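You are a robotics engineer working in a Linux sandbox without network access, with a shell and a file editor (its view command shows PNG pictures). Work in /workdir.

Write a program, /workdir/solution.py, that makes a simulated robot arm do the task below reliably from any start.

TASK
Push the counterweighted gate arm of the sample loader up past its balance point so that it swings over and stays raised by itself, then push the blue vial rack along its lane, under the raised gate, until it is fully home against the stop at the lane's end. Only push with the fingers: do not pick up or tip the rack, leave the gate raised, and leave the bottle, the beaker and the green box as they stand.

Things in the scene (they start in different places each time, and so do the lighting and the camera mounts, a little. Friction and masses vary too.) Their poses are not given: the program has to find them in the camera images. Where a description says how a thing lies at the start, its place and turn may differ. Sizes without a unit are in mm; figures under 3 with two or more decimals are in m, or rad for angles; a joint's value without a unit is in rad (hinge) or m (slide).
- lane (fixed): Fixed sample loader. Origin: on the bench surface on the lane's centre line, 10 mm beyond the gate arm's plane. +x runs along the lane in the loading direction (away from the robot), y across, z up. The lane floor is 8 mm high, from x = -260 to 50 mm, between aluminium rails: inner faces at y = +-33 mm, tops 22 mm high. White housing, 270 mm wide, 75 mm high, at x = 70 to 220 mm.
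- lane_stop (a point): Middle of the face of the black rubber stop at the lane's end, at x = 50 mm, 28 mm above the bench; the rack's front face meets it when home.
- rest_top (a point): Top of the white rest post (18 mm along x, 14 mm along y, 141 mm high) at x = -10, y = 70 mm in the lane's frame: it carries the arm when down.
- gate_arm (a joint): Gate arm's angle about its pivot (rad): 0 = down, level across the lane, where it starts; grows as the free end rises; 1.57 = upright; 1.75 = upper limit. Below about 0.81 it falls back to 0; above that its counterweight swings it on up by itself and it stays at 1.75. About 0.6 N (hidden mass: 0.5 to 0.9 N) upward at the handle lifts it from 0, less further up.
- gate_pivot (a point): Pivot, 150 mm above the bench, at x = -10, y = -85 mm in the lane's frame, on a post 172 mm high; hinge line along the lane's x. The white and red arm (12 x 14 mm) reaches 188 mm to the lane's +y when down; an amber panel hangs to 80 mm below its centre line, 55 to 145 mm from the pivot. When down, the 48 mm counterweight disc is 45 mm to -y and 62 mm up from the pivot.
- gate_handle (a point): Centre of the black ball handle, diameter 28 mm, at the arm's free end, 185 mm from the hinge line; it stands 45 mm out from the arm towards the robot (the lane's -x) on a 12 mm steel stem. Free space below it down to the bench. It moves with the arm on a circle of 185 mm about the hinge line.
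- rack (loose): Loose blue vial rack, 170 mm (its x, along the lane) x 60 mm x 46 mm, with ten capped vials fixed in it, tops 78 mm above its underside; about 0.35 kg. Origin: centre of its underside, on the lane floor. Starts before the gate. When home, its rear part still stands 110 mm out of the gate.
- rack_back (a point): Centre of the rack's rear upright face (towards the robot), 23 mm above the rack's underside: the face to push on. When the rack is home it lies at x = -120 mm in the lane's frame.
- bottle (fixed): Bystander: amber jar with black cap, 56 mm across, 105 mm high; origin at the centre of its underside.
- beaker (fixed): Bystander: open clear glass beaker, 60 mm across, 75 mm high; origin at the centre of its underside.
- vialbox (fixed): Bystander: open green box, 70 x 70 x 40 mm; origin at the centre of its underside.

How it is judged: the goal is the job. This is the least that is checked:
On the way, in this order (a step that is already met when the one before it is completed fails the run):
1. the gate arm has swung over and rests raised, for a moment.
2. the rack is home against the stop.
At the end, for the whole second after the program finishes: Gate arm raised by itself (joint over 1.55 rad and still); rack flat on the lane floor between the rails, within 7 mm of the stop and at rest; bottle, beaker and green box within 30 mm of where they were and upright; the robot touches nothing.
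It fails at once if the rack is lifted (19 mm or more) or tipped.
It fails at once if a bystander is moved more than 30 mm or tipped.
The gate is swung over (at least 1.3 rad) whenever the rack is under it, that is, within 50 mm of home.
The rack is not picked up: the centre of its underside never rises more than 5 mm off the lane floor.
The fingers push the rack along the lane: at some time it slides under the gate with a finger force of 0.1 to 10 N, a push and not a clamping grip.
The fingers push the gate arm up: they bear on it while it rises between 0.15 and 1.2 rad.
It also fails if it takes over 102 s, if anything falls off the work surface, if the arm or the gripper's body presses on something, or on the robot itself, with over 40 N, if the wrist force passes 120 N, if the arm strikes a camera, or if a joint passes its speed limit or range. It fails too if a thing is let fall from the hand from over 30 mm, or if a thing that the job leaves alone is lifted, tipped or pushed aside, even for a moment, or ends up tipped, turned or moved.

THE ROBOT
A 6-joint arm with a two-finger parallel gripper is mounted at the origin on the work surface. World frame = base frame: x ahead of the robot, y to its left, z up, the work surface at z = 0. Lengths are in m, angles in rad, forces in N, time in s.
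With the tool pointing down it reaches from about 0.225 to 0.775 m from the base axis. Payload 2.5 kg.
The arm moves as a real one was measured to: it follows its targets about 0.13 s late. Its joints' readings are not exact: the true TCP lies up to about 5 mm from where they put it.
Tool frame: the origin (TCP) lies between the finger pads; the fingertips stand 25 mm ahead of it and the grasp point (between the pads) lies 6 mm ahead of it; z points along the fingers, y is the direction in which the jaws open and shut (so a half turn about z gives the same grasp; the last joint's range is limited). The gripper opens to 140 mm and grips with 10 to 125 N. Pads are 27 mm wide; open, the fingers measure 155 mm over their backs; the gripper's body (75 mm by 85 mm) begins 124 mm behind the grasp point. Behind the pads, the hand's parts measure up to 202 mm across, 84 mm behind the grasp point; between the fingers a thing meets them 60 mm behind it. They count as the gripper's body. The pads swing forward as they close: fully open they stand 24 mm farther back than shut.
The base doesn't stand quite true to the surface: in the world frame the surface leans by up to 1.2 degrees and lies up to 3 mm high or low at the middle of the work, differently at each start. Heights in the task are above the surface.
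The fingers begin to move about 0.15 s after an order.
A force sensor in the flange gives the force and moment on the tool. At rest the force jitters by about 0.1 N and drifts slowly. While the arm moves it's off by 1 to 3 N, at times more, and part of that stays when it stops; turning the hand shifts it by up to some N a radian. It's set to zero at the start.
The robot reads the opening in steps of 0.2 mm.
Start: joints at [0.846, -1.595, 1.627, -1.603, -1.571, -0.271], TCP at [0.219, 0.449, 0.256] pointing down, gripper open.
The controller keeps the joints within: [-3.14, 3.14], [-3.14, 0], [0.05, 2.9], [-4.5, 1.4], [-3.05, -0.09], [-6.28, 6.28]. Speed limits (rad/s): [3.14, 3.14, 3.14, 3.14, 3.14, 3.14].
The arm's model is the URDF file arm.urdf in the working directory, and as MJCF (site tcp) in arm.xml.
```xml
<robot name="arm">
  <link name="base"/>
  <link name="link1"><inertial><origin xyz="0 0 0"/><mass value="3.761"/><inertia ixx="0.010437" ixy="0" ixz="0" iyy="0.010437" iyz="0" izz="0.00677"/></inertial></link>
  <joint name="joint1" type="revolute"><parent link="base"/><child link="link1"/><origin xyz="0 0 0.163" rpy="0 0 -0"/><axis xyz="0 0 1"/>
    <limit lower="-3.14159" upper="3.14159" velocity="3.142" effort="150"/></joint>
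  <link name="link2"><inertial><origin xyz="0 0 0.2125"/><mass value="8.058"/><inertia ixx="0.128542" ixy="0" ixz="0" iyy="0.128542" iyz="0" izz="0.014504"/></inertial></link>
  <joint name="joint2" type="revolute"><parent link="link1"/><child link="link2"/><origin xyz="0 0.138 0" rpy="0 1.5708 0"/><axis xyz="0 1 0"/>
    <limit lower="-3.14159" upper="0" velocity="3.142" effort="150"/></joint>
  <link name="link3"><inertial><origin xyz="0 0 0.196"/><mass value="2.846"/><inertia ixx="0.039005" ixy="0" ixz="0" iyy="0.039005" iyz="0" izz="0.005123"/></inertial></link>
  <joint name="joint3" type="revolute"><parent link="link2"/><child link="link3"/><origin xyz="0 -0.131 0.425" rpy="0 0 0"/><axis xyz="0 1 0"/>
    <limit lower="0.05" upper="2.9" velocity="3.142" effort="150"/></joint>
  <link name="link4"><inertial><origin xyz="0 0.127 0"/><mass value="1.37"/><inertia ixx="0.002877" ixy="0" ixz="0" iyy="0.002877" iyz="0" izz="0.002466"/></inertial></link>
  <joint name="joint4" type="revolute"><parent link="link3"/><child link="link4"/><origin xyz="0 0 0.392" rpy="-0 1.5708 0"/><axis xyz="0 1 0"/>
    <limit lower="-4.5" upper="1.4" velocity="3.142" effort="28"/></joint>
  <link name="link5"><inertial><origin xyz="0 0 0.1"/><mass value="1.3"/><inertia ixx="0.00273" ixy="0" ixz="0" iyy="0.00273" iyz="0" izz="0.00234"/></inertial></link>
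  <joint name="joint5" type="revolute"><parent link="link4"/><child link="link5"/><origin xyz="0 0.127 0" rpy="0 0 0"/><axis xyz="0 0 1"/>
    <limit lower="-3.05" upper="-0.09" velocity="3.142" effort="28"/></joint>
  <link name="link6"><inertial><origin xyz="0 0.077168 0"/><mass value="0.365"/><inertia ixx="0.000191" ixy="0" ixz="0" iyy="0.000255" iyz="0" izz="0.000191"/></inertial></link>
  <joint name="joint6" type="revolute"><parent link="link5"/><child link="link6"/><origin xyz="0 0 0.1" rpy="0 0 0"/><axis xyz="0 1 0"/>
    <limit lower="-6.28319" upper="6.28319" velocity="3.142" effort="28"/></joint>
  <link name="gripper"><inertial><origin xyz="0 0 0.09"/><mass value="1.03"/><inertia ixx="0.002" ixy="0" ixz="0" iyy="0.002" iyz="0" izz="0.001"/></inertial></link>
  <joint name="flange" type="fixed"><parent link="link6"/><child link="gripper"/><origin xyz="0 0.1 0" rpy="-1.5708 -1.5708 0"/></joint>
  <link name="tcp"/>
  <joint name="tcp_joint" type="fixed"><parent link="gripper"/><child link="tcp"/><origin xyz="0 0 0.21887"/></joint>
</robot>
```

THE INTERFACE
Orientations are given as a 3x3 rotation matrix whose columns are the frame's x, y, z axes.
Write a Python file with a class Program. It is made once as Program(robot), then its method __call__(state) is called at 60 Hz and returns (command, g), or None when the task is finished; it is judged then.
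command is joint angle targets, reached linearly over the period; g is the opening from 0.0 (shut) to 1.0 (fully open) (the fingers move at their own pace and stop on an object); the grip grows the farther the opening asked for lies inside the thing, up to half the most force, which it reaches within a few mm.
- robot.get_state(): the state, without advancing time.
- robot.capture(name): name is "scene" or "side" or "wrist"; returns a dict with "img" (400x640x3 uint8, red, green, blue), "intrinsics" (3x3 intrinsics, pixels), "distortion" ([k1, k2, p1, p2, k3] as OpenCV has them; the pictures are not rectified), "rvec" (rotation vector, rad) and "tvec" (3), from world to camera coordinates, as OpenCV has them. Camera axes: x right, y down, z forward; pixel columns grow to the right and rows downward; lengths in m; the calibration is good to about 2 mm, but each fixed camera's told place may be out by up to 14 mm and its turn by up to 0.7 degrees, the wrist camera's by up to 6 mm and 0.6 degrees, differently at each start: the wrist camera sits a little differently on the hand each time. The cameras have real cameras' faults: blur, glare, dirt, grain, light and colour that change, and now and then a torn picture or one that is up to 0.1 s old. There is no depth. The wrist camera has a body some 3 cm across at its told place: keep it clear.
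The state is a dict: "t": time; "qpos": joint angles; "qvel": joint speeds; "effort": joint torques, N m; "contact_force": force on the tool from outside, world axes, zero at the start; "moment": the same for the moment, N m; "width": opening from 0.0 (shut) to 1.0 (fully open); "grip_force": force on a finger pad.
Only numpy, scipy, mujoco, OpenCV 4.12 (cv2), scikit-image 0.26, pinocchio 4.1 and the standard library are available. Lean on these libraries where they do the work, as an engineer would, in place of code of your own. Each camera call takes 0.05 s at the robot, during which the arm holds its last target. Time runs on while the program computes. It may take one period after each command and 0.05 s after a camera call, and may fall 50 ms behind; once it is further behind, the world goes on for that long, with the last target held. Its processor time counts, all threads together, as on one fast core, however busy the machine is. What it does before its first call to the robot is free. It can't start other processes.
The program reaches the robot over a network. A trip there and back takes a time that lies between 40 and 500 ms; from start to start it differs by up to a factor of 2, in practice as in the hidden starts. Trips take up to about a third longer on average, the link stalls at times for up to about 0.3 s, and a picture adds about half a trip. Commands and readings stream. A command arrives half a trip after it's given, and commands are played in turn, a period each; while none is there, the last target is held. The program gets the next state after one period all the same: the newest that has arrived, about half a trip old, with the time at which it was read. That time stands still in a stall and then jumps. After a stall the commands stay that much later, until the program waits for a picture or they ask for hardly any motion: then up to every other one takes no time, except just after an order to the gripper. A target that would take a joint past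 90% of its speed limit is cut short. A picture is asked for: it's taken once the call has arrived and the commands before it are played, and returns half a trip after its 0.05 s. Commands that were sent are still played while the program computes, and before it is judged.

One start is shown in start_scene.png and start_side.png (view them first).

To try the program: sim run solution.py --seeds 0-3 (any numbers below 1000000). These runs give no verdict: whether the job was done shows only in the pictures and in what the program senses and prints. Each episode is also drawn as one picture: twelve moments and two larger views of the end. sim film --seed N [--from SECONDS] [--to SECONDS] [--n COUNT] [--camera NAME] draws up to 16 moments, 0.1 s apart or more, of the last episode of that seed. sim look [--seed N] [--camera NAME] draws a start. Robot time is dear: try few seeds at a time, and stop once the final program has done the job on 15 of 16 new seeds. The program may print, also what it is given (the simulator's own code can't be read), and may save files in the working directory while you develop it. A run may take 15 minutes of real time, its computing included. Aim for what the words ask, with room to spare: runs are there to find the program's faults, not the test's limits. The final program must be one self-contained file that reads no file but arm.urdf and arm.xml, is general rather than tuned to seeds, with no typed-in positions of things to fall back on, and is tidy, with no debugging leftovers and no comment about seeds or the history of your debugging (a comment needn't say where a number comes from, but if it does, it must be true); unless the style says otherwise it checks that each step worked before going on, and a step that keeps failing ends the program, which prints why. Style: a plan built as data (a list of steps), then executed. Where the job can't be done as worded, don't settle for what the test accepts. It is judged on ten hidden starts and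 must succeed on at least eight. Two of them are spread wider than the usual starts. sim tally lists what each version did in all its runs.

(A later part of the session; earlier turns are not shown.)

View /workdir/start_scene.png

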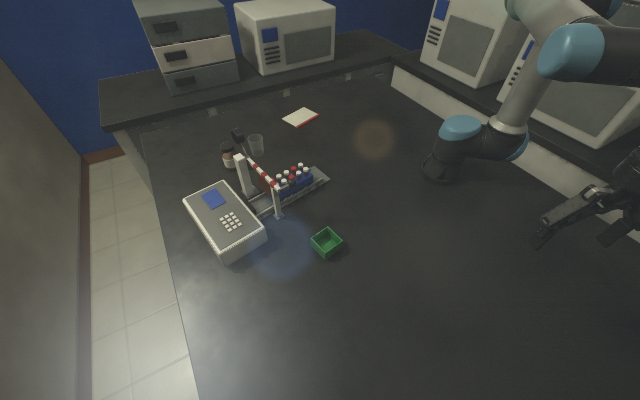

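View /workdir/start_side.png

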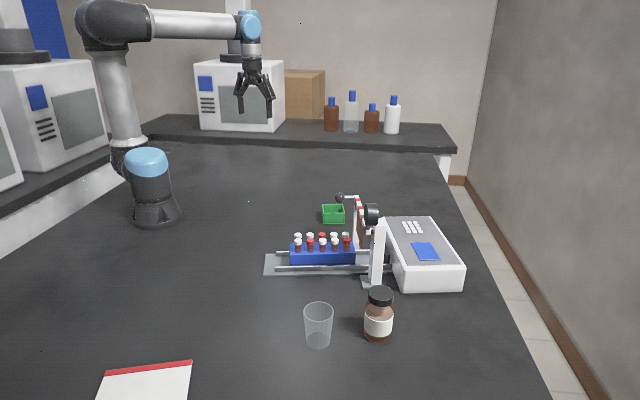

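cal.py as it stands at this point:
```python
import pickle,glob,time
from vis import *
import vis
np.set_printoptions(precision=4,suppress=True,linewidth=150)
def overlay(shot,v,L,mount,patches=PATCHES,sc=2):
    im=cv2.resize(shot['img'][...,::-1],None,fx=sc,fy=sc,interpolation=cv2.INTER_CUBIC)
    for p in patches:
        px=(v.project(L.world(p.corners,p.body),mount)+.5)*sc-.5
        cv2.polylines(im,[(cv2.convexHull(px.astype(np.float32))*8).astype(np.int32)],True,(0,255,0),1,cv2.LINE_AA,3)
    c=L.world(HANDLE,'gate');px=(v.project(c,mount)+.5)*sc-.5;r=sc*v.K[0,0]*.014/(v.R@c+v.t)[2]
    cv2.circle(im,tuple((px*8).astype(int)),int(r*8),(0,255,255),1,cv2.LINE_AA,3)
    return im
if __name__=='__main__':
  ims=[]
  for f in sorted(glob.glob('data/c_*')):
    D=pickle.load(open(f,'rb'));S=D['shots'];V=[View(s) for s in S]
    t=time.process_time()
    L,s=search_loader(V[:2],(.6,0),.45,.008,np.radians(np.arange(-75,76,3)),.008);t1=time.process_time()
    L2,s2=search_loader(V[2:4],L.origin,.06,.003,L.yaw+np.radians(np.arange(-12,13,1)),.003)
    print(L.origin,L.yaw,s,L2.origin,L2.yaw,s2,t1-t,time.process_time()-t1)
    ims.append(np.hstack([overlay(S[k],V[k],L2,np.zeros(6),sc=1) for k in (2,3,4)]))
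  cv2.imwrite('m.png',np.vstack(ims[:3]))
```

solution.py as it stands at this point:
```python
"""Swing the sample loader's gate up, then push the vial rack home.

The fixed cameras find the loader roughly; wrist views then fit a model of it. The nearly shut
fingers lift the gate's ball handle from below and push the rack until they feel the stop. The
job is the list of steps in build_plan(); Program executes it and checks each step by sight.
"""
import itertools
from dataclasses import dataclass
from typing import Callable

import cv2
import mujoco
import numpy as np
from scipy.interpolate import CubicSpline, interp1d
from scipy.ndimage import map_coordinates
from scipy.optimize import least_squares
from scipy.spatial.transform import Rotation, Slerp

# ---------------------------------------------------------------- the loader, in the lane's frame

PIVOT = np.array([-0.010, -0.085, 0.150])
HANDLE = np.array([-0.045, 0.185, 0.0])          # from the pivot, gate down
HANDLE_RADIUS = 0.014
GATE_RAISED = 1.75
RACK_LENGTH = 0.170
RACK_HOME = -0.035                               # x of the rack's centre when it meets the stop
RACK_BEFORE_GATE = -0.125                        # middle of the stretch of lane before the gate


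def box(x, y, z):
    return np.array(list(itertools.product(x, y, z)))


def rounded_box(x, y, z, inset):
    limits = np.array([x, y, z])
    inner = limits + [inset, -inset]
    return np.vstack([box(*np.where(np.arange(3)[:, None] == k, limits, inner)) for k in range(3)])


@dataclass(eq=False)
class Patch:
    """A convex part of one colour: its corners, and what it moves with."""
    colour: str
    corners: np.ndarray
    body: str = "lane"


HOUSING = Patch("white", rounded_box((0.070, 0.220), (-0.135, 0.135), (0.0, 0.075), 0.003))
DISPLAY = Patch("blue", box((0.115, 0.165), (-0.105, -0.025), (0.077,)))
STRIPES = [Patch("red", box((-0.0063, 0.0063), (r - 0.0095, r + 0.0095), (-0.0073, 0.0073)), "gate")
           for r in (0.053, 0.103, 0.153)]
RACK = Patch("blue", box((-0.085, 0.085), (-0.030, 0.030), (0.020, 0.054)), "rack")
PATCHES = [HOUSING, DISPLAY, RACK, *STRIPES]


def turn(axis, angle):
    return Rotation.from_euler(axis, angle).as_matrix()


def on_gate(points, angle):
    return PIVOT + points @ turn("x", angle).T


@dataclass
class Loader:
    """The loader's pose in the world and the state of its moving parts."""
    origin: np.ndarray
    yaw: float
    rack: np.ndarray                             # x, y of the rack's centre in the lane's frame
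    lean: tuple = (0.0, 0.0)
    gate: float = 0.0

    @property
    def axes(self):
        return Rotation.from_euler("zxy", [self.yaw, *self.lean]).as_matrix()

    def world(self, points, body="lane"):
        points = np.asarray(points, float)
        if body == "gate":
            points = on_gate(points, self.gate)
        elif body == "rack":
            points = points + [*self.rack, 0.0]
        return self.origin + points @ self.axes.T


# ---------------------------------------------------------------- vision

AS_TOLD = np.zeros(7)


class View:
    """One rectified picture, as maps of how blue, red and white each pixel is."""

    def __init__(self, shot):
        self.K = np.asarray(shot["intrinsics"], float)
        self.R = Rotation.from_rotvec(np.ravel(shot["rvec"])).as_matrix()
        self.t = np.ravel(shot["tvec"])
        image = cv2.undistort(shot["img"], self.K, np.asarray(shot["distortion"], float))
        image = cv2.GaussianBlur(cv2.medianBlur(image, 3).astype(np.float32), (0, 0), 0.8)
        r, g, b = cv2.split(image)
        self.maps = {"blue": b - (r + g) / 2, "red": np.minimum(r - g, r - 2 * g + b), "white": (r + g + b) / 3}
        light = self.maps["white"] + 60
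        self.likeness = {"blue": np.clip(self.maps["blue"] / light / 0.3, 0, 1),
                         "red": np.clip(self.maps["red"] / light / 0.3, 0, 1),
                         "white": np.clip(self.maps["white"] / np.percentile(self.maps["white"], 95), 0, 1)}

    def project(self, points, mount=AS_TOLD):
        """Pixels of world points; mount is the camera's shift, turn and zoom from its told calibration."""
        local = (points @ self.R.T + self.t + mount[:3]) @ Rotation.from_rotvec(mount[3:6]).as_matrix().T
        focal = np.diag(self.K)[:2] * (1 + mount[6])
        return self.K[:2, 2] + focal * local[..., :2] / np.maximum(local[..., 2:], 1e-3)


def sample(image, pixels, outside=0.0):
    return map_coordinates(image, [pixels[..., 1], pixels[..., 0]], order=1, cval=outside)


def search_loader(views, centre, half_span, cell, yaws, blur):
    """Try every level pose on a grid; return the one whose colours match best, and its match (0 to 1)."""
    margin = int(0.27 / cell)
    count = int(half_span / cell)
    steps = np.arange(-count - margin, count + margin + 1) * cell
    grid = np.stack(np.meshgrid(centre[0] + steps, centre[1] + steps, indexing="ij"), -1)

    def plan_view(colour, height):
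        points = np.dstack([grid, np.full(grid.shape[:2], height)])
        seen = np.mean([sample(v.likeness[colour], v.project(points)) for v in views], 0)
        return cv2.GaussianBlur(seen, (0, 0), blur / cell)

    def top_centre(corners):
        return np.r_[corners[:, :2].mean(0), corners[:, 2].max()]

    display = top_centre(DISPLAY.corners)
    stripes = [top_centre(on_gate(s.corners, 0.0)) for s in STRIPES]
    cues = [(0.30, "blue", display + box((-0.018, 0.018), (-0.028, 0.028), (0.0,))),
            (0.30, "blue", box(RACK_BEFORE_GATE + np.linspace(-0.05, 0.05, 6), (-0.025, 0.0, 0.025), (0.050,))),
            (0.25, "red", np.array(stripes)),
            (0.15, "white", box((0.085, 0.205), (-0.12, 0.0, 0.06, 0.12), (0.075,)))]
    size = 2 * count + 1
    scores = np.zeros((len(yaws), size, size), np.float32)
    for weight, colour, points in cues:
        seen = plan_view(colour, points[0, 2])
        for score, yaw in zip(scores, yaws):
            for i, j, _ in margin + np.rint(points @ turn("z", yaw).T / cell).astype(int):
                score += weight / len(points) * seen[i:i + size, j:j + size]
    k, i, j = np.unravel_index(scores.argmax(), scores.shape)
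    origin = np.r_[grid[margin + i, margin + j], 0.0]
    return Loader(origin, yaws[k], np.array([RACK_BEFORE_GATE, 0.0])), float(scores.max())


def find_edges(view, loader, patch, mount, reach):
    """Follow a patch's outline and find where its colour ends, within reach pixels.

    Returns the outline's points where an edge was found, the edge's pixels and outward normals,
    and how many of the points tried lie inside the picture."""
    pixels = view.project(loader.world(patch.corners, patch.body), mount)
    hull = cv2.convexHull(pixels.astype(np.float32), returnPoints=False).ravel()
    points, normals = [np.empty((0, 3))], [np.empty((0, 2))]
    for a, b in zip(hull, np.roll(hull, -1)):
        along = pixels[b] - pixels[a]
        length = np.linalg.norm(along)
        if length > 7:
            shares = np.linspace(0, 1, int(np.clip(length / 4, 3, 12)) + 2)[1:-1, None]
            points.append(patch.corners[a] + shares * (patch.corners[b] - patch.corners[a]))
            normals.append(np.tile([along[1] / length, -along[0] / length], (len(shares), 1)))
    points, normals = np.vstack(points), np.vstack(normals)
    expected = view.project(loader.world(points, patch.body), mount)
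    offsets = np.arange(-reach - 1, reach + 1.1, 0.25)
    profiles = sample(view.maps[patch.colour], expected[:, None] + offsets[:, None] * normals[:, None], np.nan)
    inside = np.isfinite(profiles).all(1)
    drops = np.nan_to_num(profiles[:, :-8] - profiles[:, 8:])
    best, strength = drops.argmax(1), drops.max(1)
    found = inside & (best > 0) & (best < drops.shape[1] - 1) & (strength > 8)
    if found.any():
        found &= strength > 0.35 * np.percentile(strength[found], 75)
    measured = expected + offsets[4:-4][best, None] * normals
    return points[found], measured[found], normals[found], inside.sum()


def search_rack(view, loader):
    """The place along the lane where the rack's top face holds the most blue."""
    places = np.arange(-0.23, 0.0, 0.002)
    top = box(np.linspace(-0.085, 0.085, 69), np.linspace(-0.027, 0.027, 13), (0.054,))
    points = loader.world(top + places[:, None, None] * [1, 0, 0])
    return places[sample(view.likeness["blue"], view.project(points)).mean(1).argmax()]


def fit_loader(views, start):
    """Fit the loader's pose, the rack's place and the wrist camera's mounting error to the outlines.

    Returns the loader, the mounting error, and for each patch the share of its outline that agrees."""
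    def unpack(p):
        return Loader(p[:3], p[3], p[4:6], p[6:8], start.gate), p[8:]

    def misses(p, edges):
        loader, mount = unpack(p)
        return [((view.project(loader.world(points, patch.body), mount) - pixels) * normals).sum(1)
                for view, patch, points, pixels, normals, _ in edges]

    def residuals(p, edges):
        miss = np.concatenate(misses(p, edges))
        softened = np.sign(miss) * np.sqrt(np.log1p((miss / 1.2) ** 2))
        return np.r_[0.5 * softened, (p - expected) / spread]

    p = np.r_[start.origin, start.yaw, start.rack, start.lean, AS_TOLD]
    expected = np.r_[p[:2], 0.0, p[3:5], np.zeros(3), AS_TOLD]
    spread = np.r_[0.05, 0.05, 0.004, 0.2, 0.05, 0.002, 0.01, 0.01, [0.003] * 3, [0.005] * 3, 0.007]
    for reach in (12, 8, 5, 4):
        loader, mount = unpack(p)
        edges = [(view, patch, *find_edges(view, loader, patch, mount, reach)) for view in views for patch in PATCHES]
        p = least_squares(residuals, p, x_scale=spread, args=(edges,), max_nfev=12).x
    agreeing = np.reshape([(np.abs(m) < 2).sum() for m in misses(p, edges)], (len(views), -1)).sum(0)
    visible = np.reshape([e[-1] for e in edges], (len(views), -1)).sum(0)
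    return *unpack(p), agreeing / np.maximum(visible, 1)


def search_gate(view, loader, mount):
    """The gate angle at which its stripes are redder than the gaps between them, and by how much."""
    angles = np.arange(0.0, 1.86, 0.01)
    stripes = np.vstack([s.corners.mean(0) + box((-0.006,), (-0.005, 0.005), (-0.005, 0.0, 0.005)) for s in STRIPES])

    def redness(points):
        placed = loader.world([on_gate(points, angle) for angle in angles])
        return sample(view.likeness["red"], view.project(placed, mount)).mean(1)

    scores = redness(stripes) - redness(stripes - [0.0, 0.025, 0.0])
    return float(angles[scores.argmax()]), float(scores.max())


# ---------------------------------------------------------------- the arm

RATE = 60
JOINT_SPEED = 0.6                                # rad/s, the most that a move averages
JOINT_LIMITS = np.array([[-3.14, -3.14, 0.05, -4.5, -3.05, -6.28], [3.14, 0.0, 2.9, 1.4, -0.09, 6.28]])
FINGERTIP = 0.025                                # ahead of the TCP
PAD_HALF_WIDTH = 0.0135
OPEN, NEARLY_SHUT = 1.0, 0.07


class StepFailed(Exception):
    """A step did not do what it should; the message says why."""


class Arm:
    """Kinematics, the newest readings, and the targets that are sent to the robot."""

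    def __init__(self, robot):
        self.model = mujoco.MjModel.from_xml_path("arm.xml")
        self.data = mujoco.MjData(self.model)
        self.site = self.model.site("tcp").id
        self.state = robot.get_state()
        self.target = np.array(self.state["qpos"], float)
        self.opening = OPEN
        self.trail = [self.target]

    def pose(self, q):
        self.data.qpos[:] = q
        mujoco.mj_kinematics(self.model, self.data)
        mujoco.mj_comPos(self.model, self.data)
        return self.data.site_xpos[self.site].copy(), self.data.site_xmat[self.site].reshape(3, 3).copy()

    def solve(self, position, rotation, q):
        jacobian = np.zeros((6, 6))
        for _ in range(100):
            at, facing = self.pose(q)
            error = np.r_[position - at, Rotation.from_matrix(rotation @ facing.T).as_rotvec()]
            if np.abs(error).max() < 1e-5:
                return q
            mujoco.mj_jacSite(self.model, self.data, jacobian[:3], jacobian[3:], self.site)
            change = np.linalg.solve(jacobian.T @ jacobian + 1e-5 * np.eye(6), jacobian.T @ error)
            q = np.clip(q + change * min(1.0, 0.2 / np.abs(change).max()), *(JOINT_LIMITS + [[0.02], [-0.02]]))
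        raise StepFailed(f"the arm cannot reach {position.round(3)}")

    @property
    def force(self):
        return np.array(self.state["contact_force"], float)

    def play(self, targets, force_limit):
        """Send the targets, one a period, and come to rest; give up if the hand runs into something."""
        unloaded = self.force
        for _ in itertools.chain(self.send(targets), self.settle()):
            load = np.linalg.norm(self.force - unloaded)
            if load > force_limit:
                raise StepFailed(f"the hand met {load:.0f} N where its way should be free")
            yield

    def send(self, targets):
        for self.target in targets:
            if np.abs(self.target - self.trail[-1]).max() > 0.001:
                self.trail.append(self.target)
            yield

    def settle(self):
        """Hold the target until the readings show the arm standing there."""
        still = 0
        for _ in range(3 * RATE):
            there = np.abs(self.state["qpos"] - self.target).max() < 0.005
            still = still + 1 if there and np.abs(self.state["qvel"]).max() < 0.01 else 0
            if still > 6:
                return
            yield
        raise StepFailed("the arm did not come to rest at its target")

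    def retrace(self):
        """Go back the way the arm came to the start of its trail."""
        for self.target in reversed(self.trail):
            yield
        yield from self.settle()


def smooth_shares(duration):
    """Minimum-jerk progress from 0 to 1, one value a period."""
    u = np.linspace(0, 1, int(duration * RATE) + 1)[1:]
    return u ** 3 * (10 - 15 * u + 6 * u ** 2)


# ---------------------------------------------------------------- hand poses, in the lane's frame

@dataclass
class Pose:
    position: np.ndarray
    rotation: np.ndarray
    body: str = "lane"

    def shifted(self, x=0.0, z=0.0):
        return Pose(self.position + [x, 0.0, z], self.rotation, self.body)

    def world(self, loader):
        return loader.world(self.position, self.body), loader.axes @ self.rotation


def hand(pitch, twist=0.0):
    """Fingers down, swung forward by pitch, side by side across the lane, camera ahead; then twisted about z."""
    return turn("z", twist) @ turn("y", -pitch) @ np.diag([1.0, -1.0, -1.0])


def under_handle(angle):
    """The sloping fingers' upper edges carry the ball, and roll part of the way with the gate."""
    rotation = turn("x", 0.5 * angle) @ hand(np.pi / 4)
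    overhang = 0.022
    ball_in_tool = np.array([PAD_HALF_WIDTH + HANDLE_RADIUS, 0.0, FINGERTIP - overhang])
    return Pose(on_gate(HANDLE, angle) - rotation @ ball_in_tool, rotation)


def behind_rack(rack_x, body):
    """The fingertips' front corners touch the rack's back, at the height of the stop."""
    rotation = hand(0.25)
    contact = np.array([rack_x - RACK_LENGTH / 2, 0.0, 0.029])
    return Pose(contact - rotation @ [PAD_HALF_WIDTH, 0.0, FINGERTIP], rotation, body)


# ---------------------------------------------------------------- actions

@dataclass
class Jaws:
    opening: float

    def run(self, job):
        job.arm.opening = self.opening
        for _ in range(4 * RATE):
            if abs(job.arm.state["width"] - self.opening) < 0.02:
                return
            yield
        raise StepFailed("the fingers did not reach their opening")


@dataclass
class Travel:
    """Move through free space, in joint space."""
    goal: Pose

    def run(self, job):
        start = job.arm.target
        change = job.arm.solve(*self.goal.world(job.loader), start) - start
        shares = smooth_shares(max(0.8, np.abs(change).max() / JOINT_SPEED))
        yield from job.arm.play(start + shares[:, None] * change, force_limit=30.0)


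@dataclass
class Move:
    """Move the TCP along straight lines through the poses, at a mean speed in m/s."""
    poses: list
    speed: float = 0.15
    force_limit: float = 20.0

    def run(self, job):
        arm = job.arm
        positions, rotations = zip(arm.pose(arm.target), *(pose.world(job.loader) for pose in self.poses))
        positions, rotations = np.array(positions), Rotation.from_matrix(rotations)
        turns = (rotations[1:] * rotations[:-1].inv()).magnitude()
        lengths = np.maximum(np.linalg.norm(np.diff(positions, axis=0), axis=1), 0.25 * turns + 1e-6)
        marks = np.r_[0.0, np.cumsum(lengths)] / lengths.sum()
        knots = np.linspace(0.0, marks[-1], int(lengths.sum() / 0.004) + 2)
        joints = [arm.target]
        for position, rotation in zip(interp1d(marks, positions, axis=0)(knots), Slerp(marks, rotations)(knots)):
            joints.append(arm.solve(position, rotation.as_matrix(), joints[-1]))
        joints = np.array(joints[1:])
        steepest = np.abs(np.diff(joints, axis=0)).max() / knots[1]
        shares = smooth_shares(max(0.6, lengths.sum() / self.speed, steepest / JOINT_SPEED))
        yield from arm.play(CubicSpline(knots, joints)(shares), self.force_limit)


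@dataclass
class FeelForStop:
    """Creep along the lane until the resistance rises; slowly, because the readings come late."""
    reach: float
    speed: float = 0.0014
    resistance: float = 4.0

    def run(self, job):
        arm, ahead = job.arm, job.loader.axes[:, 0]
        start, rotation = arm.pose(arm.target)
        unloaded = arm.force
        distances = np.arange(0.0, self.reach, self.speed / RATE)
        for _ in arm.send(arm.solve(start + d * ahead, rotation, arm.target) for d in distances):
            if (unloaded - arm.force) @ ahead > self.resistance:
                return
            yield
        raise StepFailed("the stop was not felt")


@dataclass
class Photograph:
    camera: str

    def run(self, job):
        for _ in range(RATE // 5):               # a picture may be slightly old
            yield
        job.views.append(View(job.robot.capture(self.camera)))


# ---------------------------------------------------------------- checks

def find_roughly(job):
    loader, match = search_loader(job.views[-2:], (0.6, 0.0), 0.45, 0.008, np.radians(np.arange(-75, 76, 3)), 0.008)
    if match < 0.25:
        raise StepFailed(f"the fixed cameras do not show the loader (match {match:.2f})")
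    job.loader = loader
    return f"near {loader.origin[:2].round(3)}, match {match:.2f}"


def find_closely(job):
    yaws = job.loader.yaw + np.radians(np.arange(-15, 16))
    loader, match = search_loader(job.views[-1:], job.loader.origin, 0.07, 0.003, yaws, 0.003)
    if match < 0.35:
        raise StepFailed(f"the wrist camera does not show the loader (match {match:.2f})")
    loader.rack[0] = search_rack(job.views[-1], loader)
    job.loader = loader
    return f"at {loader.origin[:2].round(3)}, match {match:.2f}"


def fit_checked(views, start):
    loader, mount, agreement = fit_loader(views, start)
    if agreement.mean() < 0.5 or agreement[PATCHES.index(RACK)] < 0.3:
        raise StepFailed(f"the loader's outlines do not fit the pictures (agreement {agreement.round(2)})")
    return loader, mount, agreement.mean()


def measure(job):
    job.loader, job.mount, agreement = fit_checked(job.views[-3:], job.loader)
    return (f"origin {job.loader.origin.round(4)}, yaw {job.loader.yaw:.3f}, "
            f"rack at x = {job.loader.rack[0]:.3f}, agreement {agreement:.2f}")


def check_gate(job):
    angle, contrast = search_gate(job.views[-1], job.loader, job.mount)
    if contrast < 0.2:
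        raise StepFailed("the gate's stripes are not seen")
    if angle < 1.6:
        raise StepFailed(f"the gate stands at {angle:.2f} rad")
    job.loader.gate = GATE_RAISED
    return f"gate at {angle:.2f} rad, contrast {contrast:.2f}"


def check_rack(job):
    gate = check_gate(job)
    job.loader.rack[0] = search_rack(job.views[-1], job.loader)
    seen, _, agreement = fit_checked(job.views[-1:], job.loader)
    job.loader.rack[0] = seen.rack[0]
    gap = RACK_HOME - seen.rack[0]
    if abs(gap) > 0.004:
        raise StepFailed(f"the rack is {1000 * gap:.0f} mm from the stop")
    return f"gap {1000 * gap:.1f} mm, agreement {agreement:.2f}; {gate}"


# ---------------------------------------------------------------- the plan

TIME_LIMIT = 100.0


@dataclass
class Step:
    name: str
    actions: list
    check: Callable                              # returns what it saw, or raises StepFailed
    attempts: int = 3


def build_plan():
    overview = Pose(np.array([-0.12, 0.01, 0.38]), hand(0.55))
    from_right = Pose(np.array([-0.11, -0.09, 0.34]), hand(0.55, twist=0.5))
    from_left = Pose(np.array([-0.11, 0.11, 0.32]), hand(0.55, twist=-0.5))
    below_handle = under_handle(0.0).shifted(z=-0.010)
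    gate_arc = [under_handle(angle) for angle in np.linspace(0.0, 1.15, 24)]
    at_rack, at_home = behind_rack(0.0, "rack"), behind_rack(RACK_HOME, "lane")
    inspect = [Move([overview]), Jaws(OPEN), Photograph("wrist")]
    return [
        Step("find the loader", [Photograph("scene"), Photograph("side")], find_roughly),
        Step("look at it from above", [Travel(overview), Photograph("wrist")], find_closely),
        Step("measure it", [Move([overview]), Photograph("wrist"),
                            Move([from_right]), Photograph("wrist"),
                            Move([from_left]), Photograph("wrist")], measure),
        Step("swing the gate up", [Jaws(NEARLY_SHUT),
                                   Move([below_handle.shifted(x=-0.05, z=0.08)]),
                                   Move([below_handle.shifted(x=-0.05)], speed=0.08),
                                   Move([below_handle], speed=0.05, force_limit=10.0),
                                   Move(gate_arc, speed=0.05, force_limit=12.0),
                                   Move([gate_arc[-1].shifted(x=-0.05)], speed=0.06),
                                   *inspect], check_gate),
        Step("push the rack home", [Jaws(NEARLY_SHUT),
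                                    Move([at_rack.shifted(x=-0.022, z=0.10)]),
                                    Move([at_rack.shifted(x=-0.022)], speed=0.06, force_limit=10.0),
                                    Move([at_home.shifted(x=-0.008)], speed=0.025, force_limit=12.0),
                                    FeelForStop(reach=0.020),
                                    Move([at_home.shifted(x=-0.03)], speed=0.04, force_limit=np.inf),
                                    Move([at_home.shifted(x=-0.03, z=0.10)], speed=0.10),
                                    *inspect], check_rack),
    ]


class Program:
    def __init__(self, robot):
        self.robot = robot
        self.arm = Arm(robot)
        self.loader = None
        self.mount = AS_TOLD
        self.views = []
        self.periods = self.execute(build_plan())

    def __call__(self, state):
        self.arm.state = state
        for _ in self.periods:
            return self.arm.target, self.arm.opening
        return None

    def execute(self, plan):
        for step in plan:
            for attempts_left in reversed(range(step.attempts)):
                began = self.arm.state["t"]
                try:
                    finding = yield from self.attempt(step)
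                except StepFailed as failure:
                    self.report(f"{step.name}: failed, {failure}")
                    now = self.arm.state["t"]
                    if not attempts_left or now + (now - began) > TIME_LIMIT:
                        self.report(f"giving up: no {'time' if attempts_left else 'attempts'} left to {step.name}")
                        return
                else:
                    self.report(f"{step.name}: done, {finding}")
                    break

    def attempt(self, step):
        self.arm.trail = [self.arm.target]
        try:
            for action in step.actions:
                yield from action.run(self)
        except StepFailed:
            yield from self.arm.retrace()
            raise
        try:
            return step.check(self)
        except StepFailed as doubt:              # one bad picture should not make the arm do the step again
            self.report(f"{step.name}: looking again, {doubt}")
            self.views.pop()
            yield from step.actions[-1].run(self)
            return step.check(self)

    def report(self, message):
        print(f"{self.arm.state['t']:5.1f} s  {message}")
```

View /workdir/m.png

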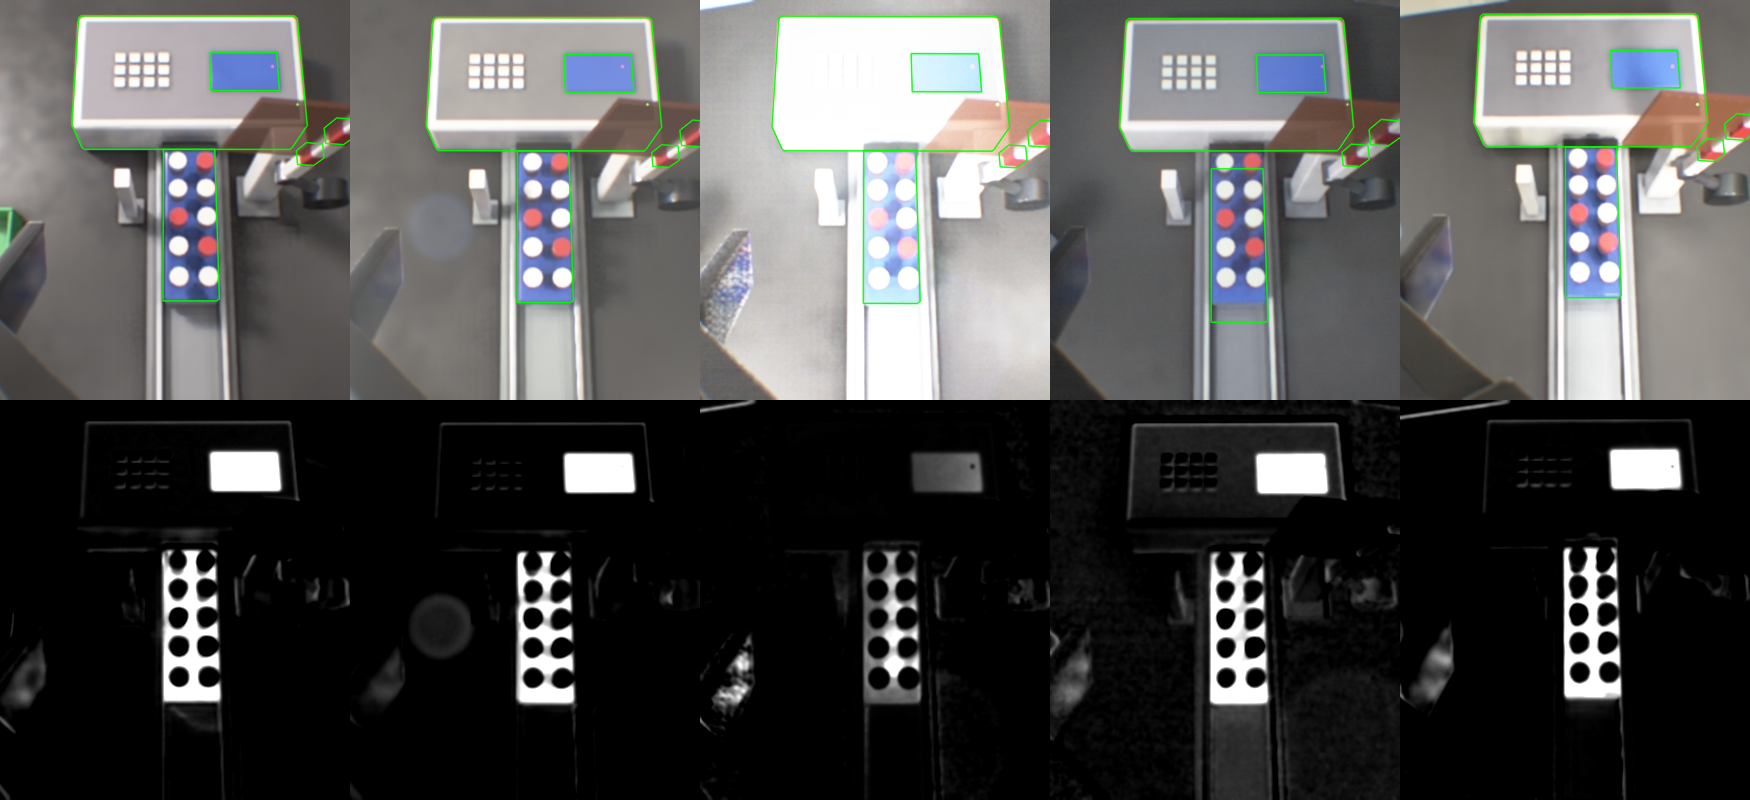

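```bash
cd /workdir; python - <<'E'
s=open('solution.py').read()
a=s.index("def search_rack");b=s.index("def fit_loader")
s=s[:a]+'''def search_rack(view, loader):
    """The middle of the rack-long stretch of the lane that is blue, at the height of the rack's top."""
    step = 0.002
    along, across = np.arange(-0.30, 0.08, step), np.linspace(-0.028, 0.028, 15)
    pixels = view.project(loader.world(box(along, across, (0.054,))))
    blue = sample(view.likeness["blue"], pixels, np.nan).reshape(len(along), -1).max(1)
    level = np.percentile(np.nan_to_num(blue), 80)
    votes = np.nan_to_num(np.clip(blue, 0, level) - level / 2)   # what is out of the picture has no vote
    return along[np.convolve(votes, np.ones(round(RACK_LENGTH / step)), "same").argmax()]


'''+s[b:]
s=s.replace('''        r, g, b = cv2.split(image)
''','''        patches = image[::8, ::8].reshape(-1, 3) + 1
        cast = np.median(patches / patches.mean(1, keepdims=True), 0)   # most of the scene is grey
        r, g, b = np.moveaxis(image / cast, 2, 0)
''').replace("patches = image[::8","colours = image[::8").replace("np.median(patches / patches.mean","np.median(colours / colours.mean")
s=s.replace('''f"origin {job.loader.origin.round(4)}, yaw''','''f"origin {np.round(1000 * job.loader.origin)} mm, yaw''')
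open('solution.py','w').write(s)
E
cat > off.py <<'E'
import pickle,glob,sys,types
from solution import *
import cal
def ov(s,v,L,m): return cal.overlay(s,v,L,m,PATCHES,1)
ims=[]
for f in sorted(glob.glob('data/r_*')):
    D=pickle.load(open(f,'rb'));S=D['shots'];V=[View(s) for s in S];j=types.SimpleNamespace();print(f)
    for n,c in [(2,find_roughly),(3,find_closely),(6,measure),(7,check_gate)]+[(k,check_rack) for k in range(8,len(V)+1)]:
        j.views=V[:n]
        try: print('  ',c(j),j.loader.rack)
        except StepFailed as e: print('  FAIL',e)
        if c is measure: ims.append(np.hstack([ov(S[k],V[k],j.loader,j.mount) for k in (3,4,5)]))
for f in sorted(glob.glob('data/c_*')):
    D=pickle.load(open(f,'rb'));j.views=[View(s) for s in D['shots'][:2]];print(find_roughly(j))
cv2.imwrite('m.png',np.vstack(ims[:3]))
E
python off.py
```

View /workdir/m.png

```text
data/r_0.617_-0.153.pkl
   near [ 0.616 -0.136], match 0.58 [-0.125  0.   ]
   at [ 0.613 -0.151], match 0.90 [-0.128  0.   ]
   origin [ 617. -153.    0.] mm, yaw 0.034, rack at x = -0.128, agreement 0.69 [-0.1277  0.    ]
   gate at 1.77 rad, contrast 0.99 [-0.1277  0.    ]
   gap -0.4 mm, agreement 0.67; gate at 1.77 rad, contrast 0.99 [-0.0346  0.    ]
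data/r_0.659_0.053.pkl
   near [0.656 0.064], match 0.50 [-0.125  0.   ]
   at [0.653 0.052], match 0.86 [-0.116  0.   ]
   origin [659.  53.  -1.] mm, yaw -0.168, rack at x = -0.118, agreement 0.70 [-0.1176  0.0003]
   gate at 1.75 rad, contrast 0.89 [-0.1176  0.0003]
   gap -0.5 mm, agreement 0.64; gate at 1.75 rad, contrast 0.89 [-0.0345  0.0003]
data/r_0.671_0.047.pkl
   near [0.664 0.04 ], match 0.67 [-0.125  0.   ]
   at [0.67  0.043], match 0.56 [-0.114  0.   ]
   origin [671.  47.   2.] mm, yaw -0.189, rack at x = -0.112, agreement 0.78 [-0.1118  0.0007]
   gate at 1.77 rad, contrast 0.98 [-0.1118  0.0007]
   gap -1.3 mm, agreement 0.70; gate at 1.77 rad, contrast 0.98 [-0.0337  0.0007]
data/r_0.672_-0.003.pkl
   near [0.68  0.008], match 0.52 [-0.125  0.   ]
   at [ 0.668 -0.001], match 0.92 [-0.122  0.   ]
   origin [672.  -4.  -1.] mm, yaw 0.180, rack at x = -0.124, agreement 0.79 [-0.1235 -0.0006]
   gate at 1.76 rad, contrast 0.96 [-0.1235 -0.0006]
   gap 0.2 mm, agreement 0.68; gate at 1.76 rad, contrast 0.95 [-0.0352 -0.0006]
   gap 0.1 mm, agreement 0.69; gate at 1.76 rad, contrast 0.96 [-0.0351 -0.0006]
   gap 0.2 mm, agreement 0.68; gate at 1.76 rad, contrast 0.96 [-0.0352 -0.0006]
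   gap 0.1 mm, agreement 0.68; gate at 1.76 rad, contrast 0.96 [-0.0351 -0.0006]
   gap 0.4 mm, agreement 0.68; gate at 1.76 rad, contrast 0.96 [-0.0354 -0.0006]
   gap 0.0 mm, agreement 0.68; gate at 1.76 rad, contrast 0.96 [-0.035  -0.0006]
data/r_0.690_-0.001.pkl
   near [0.68 0.  ], match 0.72 [-0.125  0.   ]
   at [0.689 0.003], match 0.90 [-0.114  0.   ]
   origin [690.  -1.   0.] mm, yaw -0.165, rack at x = -0.118, agreement 0.77 [-0.1175 -0.0008]
   gate at 1.76 rad, contrast 0.91 [-0.1175 -0.0008]
   gap 0.2 mm, agreement 0.67; gate at 1.75 rad, contrast 0.92 [-0.0352 -0.0008]
near [ 0.616 -0.136], match 0.58
near [ 0.64  -0.024], match 0.60
near [0.656 0.064], match 0.51
near [0.664 0.04 ], match 0.66
near [0.68  0.008], match 0.52
near [0.68 0.  ], match 0.72
```

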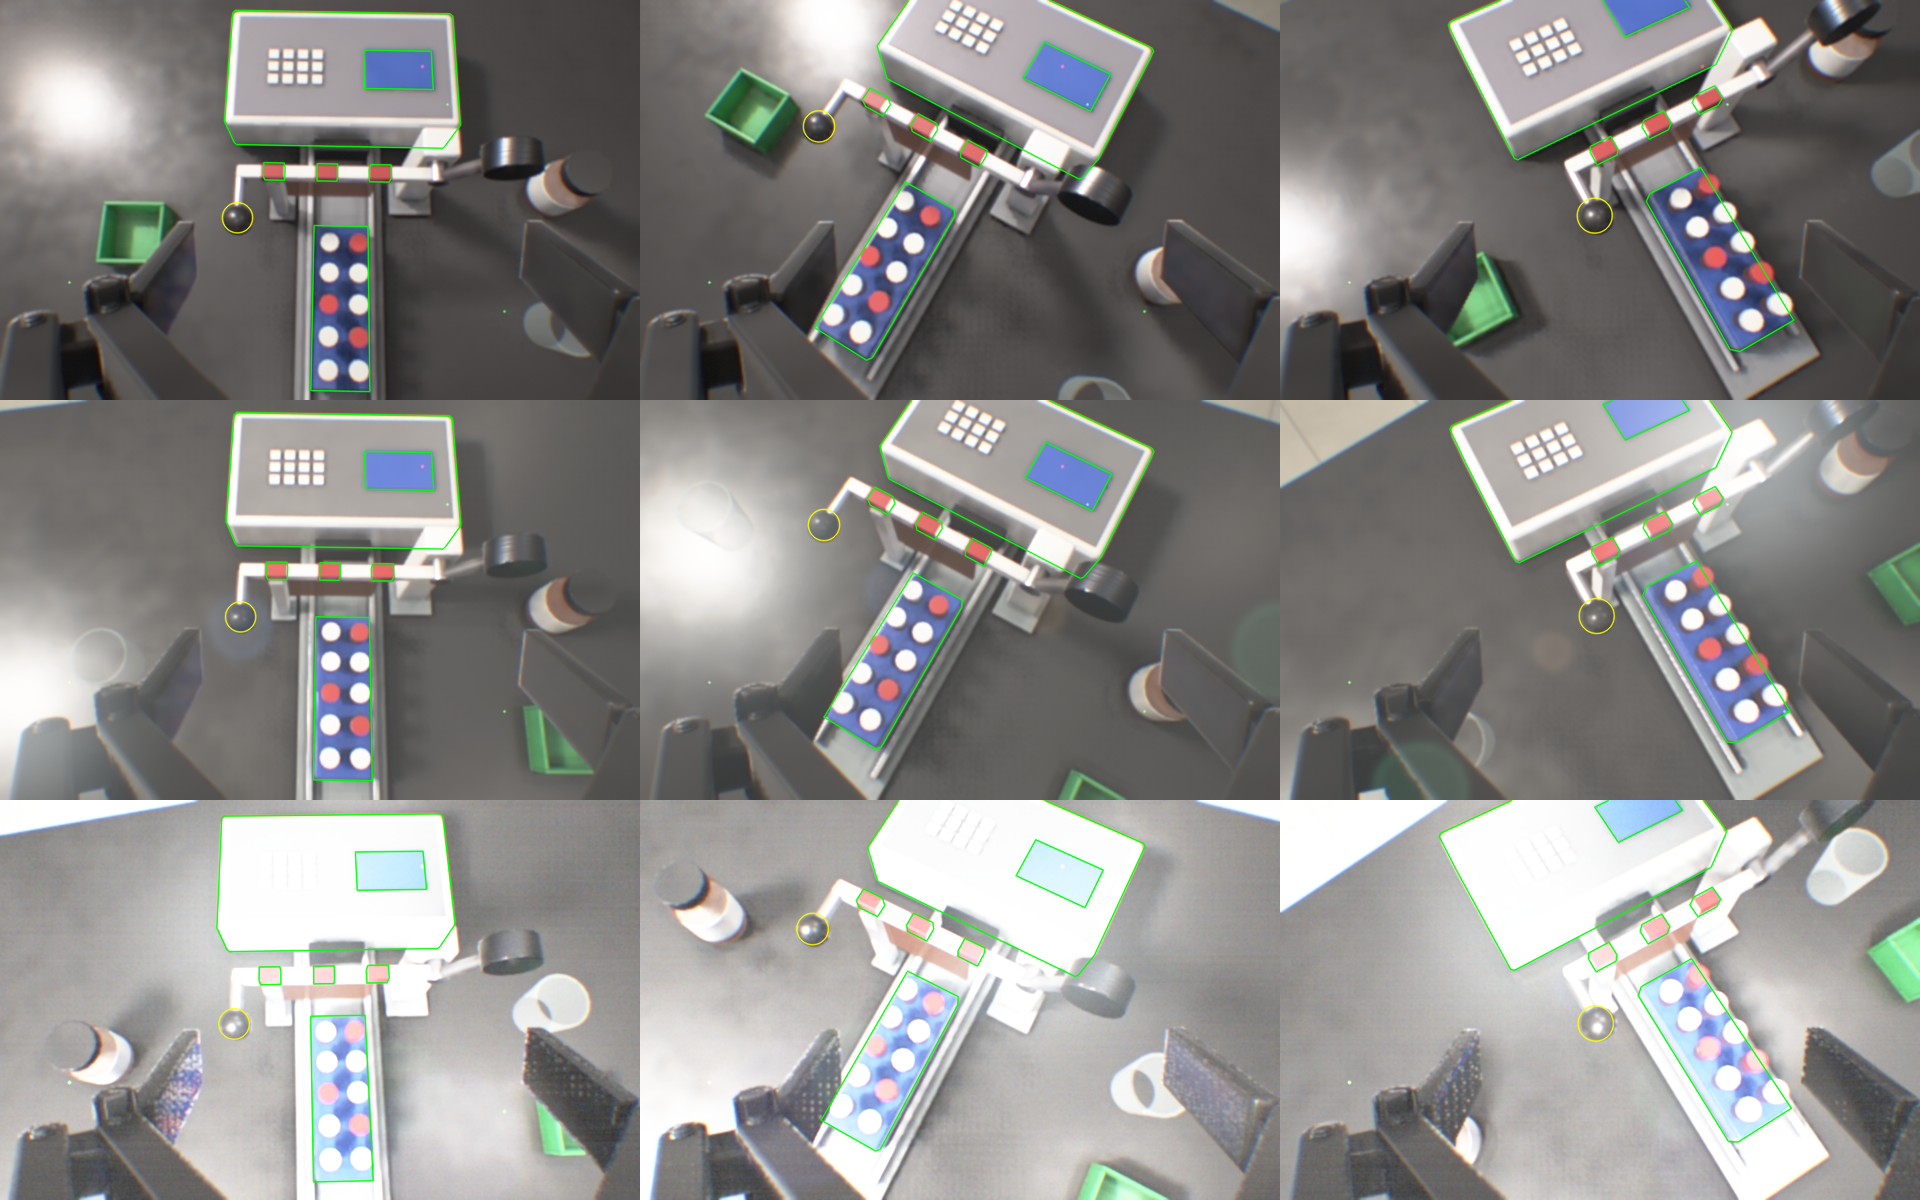

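```bash
cd /workdir; cat > stress.py <<'E'
import pickle,glob,sys,types
from solution import *
rng=np.random.default_rng(0)
def deg(s,k):
    s=dict(s);im=s['img'].astype(np.float32)
    if k=='bright':im=im*1.3
    if k=='dark':im=im*.4+rng.normal(0,4,im.shape)
    if k=='noise':im+=rng.normal(0,20,im.shape)
    if k=='warm':im*=[1.15,1,.8]
    if k=='cold':im*=[.82,1,1.2]
    if k=='haze':im=im*.55+100
    if k=='blur':im=cv2.GaussianBlur(im,(0,0),2)
    if k=='tear':r=rng.integers(60,340);im[r:]=np.roll(im[r:],rng.integers(-15,15),1)
    if k=='calib' and s['intrinsics'][0,0]<450:s['tvec']=s['tvec']+rng.normal(0,.012,3)
    s['img']=im.clip(0,255).astype(np.uint8);return s
for f in sorted(glob.glob('data/r_*')):
  D=pickle.load(open(f,'rb'));print(f);L0=Loader(**D['L'])
  for k in ['bright','dark','noise','warm','cold','haze','blur','tear','calib']:
    V=[View(deg(s,k)) for s in D['shots'][:8]];j=types.SimpleNamespace();o=[]
    try:
        for n,c in [(2,find_roughly),(3,find_closely),(6,measure),(7,check_gate),(8,check_rack)]:
            j.views=V[:n];r=c(j);o.append(r[-4:] if n<8 else r[:28])
    except StepFailed as e:o.append('FAIL '+str(e))
    P=[[-.055,.1,.15],[-.21,0,.03]]
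    print('  ',k,o,(np.linalg.norm(j.loader.world(P)-L0.world(P),axis=1)*1e3).round(1))
E
python stress.py
```

```text
data/r_0.617_-0.153.pkl
   bright ['0.58', '0.93', '0.72', '0.99', 'gap -0.7 mm, agreement 0.68;'] [0.7 0.9]
   dark ['0.52', '0.85', '0.63', '0.86', 'gap -0.3 mm, agreement 0.59;'] [0.4 0.6]
   noise ['0.58', '0.90', '0.70', '0.96', 'gap -0.4 mm, agreement 0.63;'] [1.3 1.9]
   warm ['0.57', '0.91', '0.67', '0.99', 'gap -0.4 mm, agreement 0.68;'] [0.3 0.5]
   cold ['0.57', '0.90', '0.67', '0.99', 'gap -0.5 mm, agreement 0.67;'] [0.6 0.7]
   haze ['0.42', '0.70', '0.66', '0.57', 'gap -0.5 mm, agreement 0.65;'] [0.2 0.2]
   blur ['0.57', '0.91', '0.73', '0.97', 'gap -0.8 mm, agreement 0.65;'] [0.5 0.8]
   tear ['0.58', '0.90', '0.72', '0.98', "FAIL the loader's outlines do not fit the pictures (agreement [0.53 0.9  0.33 0.21 0.23 0.3 ])"] [2.8 4.2]
   calib ['0.57', '0.90', '0.69', '0.99', 'gap -0.4 mm, agreement 0.67;'] [0.1 0.2]
data/r_0.659_0.053.pkl
   bright ['0.44', '0.88', '0.75', '0.92', 'gap 1.2 mm, agreement 0.53; '] [0.9 1. ]
   dark ['0.43', '0.81', '0.71', '0.69', 'gap 1.5 mm, agreement 0.51; '] [0.6 0.8]
   noise ['0.49', '0.86', '0.69', '0.86', 'gap 1.2 mm, agreement 0.63; '] [0.3 1. ]
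   warm ['0.50', '0.87', '0.73', '0.88', 'gap -0.4 mm, agreement 0.65;'] [0.1 0.1]
   cold ['0.45', '0.86', '0.67', '0.88', 'gap 1.3 mm, agreement 0.57; '] [0.2 0.3]
   haze ['0.36', '0.66', '0.70', '0.49', 'gap 1.5 mm, agreement 0.54; '] [0.2 0.3]
   blur ['0.49', '0.87', '0.74', '0.82', 'gap 1.2 mm, agreement 0.53; '] [0.5 0.8]
   tear ['0.49', '0.80', '0.68', '0.92', 'gap 1.4 mm, agreement 0.55; '] [1.7 2.5]
   calib ['0.45', '0.86', '0.70', '0.89', 'gap -0.5 mm, agreement 0.64;'] [0.2 0.4]
data/r_0.671_0.047.pkl
   bright ['0.65', 'FAIL the wrist camera does not show the loader (match 0.28)'] [7.4 6.9]
   dark ['0.58', '0.47', "FAIL the loader's outlines do not fit the pictures (agreement [0.75 0.2  0.41 0.65 0.48 0.37])"] [4.  2.1]
   noise ['0.65', '0.53', '0.70', '0.97', 'gap -1.6 mm, agreement 0.63;'] [0.3 0.5]
   warm ['0.66', '0.51', '0.60', '0.97', 'gap -0.5 mm, agreement 0.59;'] [0.8 0.7]
   cold ['0.66', '0.40', '0.75', '0.98', 'FAIL the rack is -13 mm from the stop'] [0.7 0.8]
   haze ['0.47', '0.39', '0.65', '0.74', 'gap -1.4 mm, agreement 0.57;'] [0.9 0.8]
   blur ['0.66', '0.55', '0.65', '0.95', 'gap -1.6 mm, agreement 0.63;'] [0.1 0.1]
   tear ['0.63', '0.56', '0.63', '0.92', 'gap -1.2 mm, agreement 0.66;'] [0.5 0.8]
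   calib ['0.47', '0.56', '0.78', '0.98', 'gap -1.3 mm, agreement 0.70;'] [0.1 0.1]
data/r_0.672_-0.003.pkl
   bright ['0.54', '0.92', '0.78', '0.96', 'gap 0.1 mm, agreement 0.68; '] [0.3 0.3]
   dark ['0.48', '0.82', '0.73', '0.72', 'gap -0.1 mm, agreement 0.60;'] [0.3 0.1]
   noise ['0.53', '0.91', '0.79', '0.88', 'gap 0.3 mm, agreement 0.73; '] [1.  1.1]
   warm ['0.52', '0.91', '0.78', '0.94', 'gap 0.5 mm, agreement 0.68; '] [0.2 0.1]
   cold ['0.52', '0.92', '0.80', '0.95', 'gap 0.4 mm, agreement 0.68; '] [0.4 0.6]
   haze ['0.39', '0.61', '0.77', '0.46', 'gap 0.4 mm, agreement 0.66; '] [0.1 0.1]
   blur ['0.53', '0.92', '0.82', '0.88', 'gap 0.7 mm, agreement 0.67; '] [0.7 1. ]
   tear ['0.52', '0.90', '0.75', '0.91', 'gap 0.2 mm, agreement 0.68; '] [0.3 0.2]
   calib ['0.48', '0.92', '0.79', '0.96', 'gap 0.2 mm, agreement 0.68; '] [0.  0.1]
data/r_0.690_-0.001.pkl
   bright ['0.71', '0.89', '0.77', '0.94', 'gap -0.2 mm, agreement 0.62;'] [1.3 1.7]
   dark ['0.65', '0.87', '0.76', '0.82', 'gap 1.1 mm, agreement 0.68; '] [0.5 0.7]
   noise ['0.72', '0.89', '0.77', '0.93', 'gap 1.4 mm, agreement 0.70; '] [0.1 0.4]
   warm ['0.72', '0.91', '0.78', '0.92', 'gap 0.4 mm, agreement 0.67; '] [0.2 0.3]
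   cold ['0.72', '0.88', '0.76', '0.93', 'gap -0.1 mm, agreement 0.64;'] [0.7 0.8]
   haze ['0.50', '0.73', '0.77', '0.69', 'gap 0.1 mm, agreement 0.67; '] [0.3 0.5]
   blur ['0.71', '0.90', '0.78', '0.86', 'gap 0.7 mm, agreement 0.67; '] [0.3 0.3]
   tear ['0.71', '0.86', '0.73', '0.82', 'gap 0.3 mm, agreement 0.65; '] [0.3 0.4]
   calib ['0.71', '0.89', '0.77', '0.91', 'gap 0.2 mm, agreement 0.67; '] [0.2 0.2]
```

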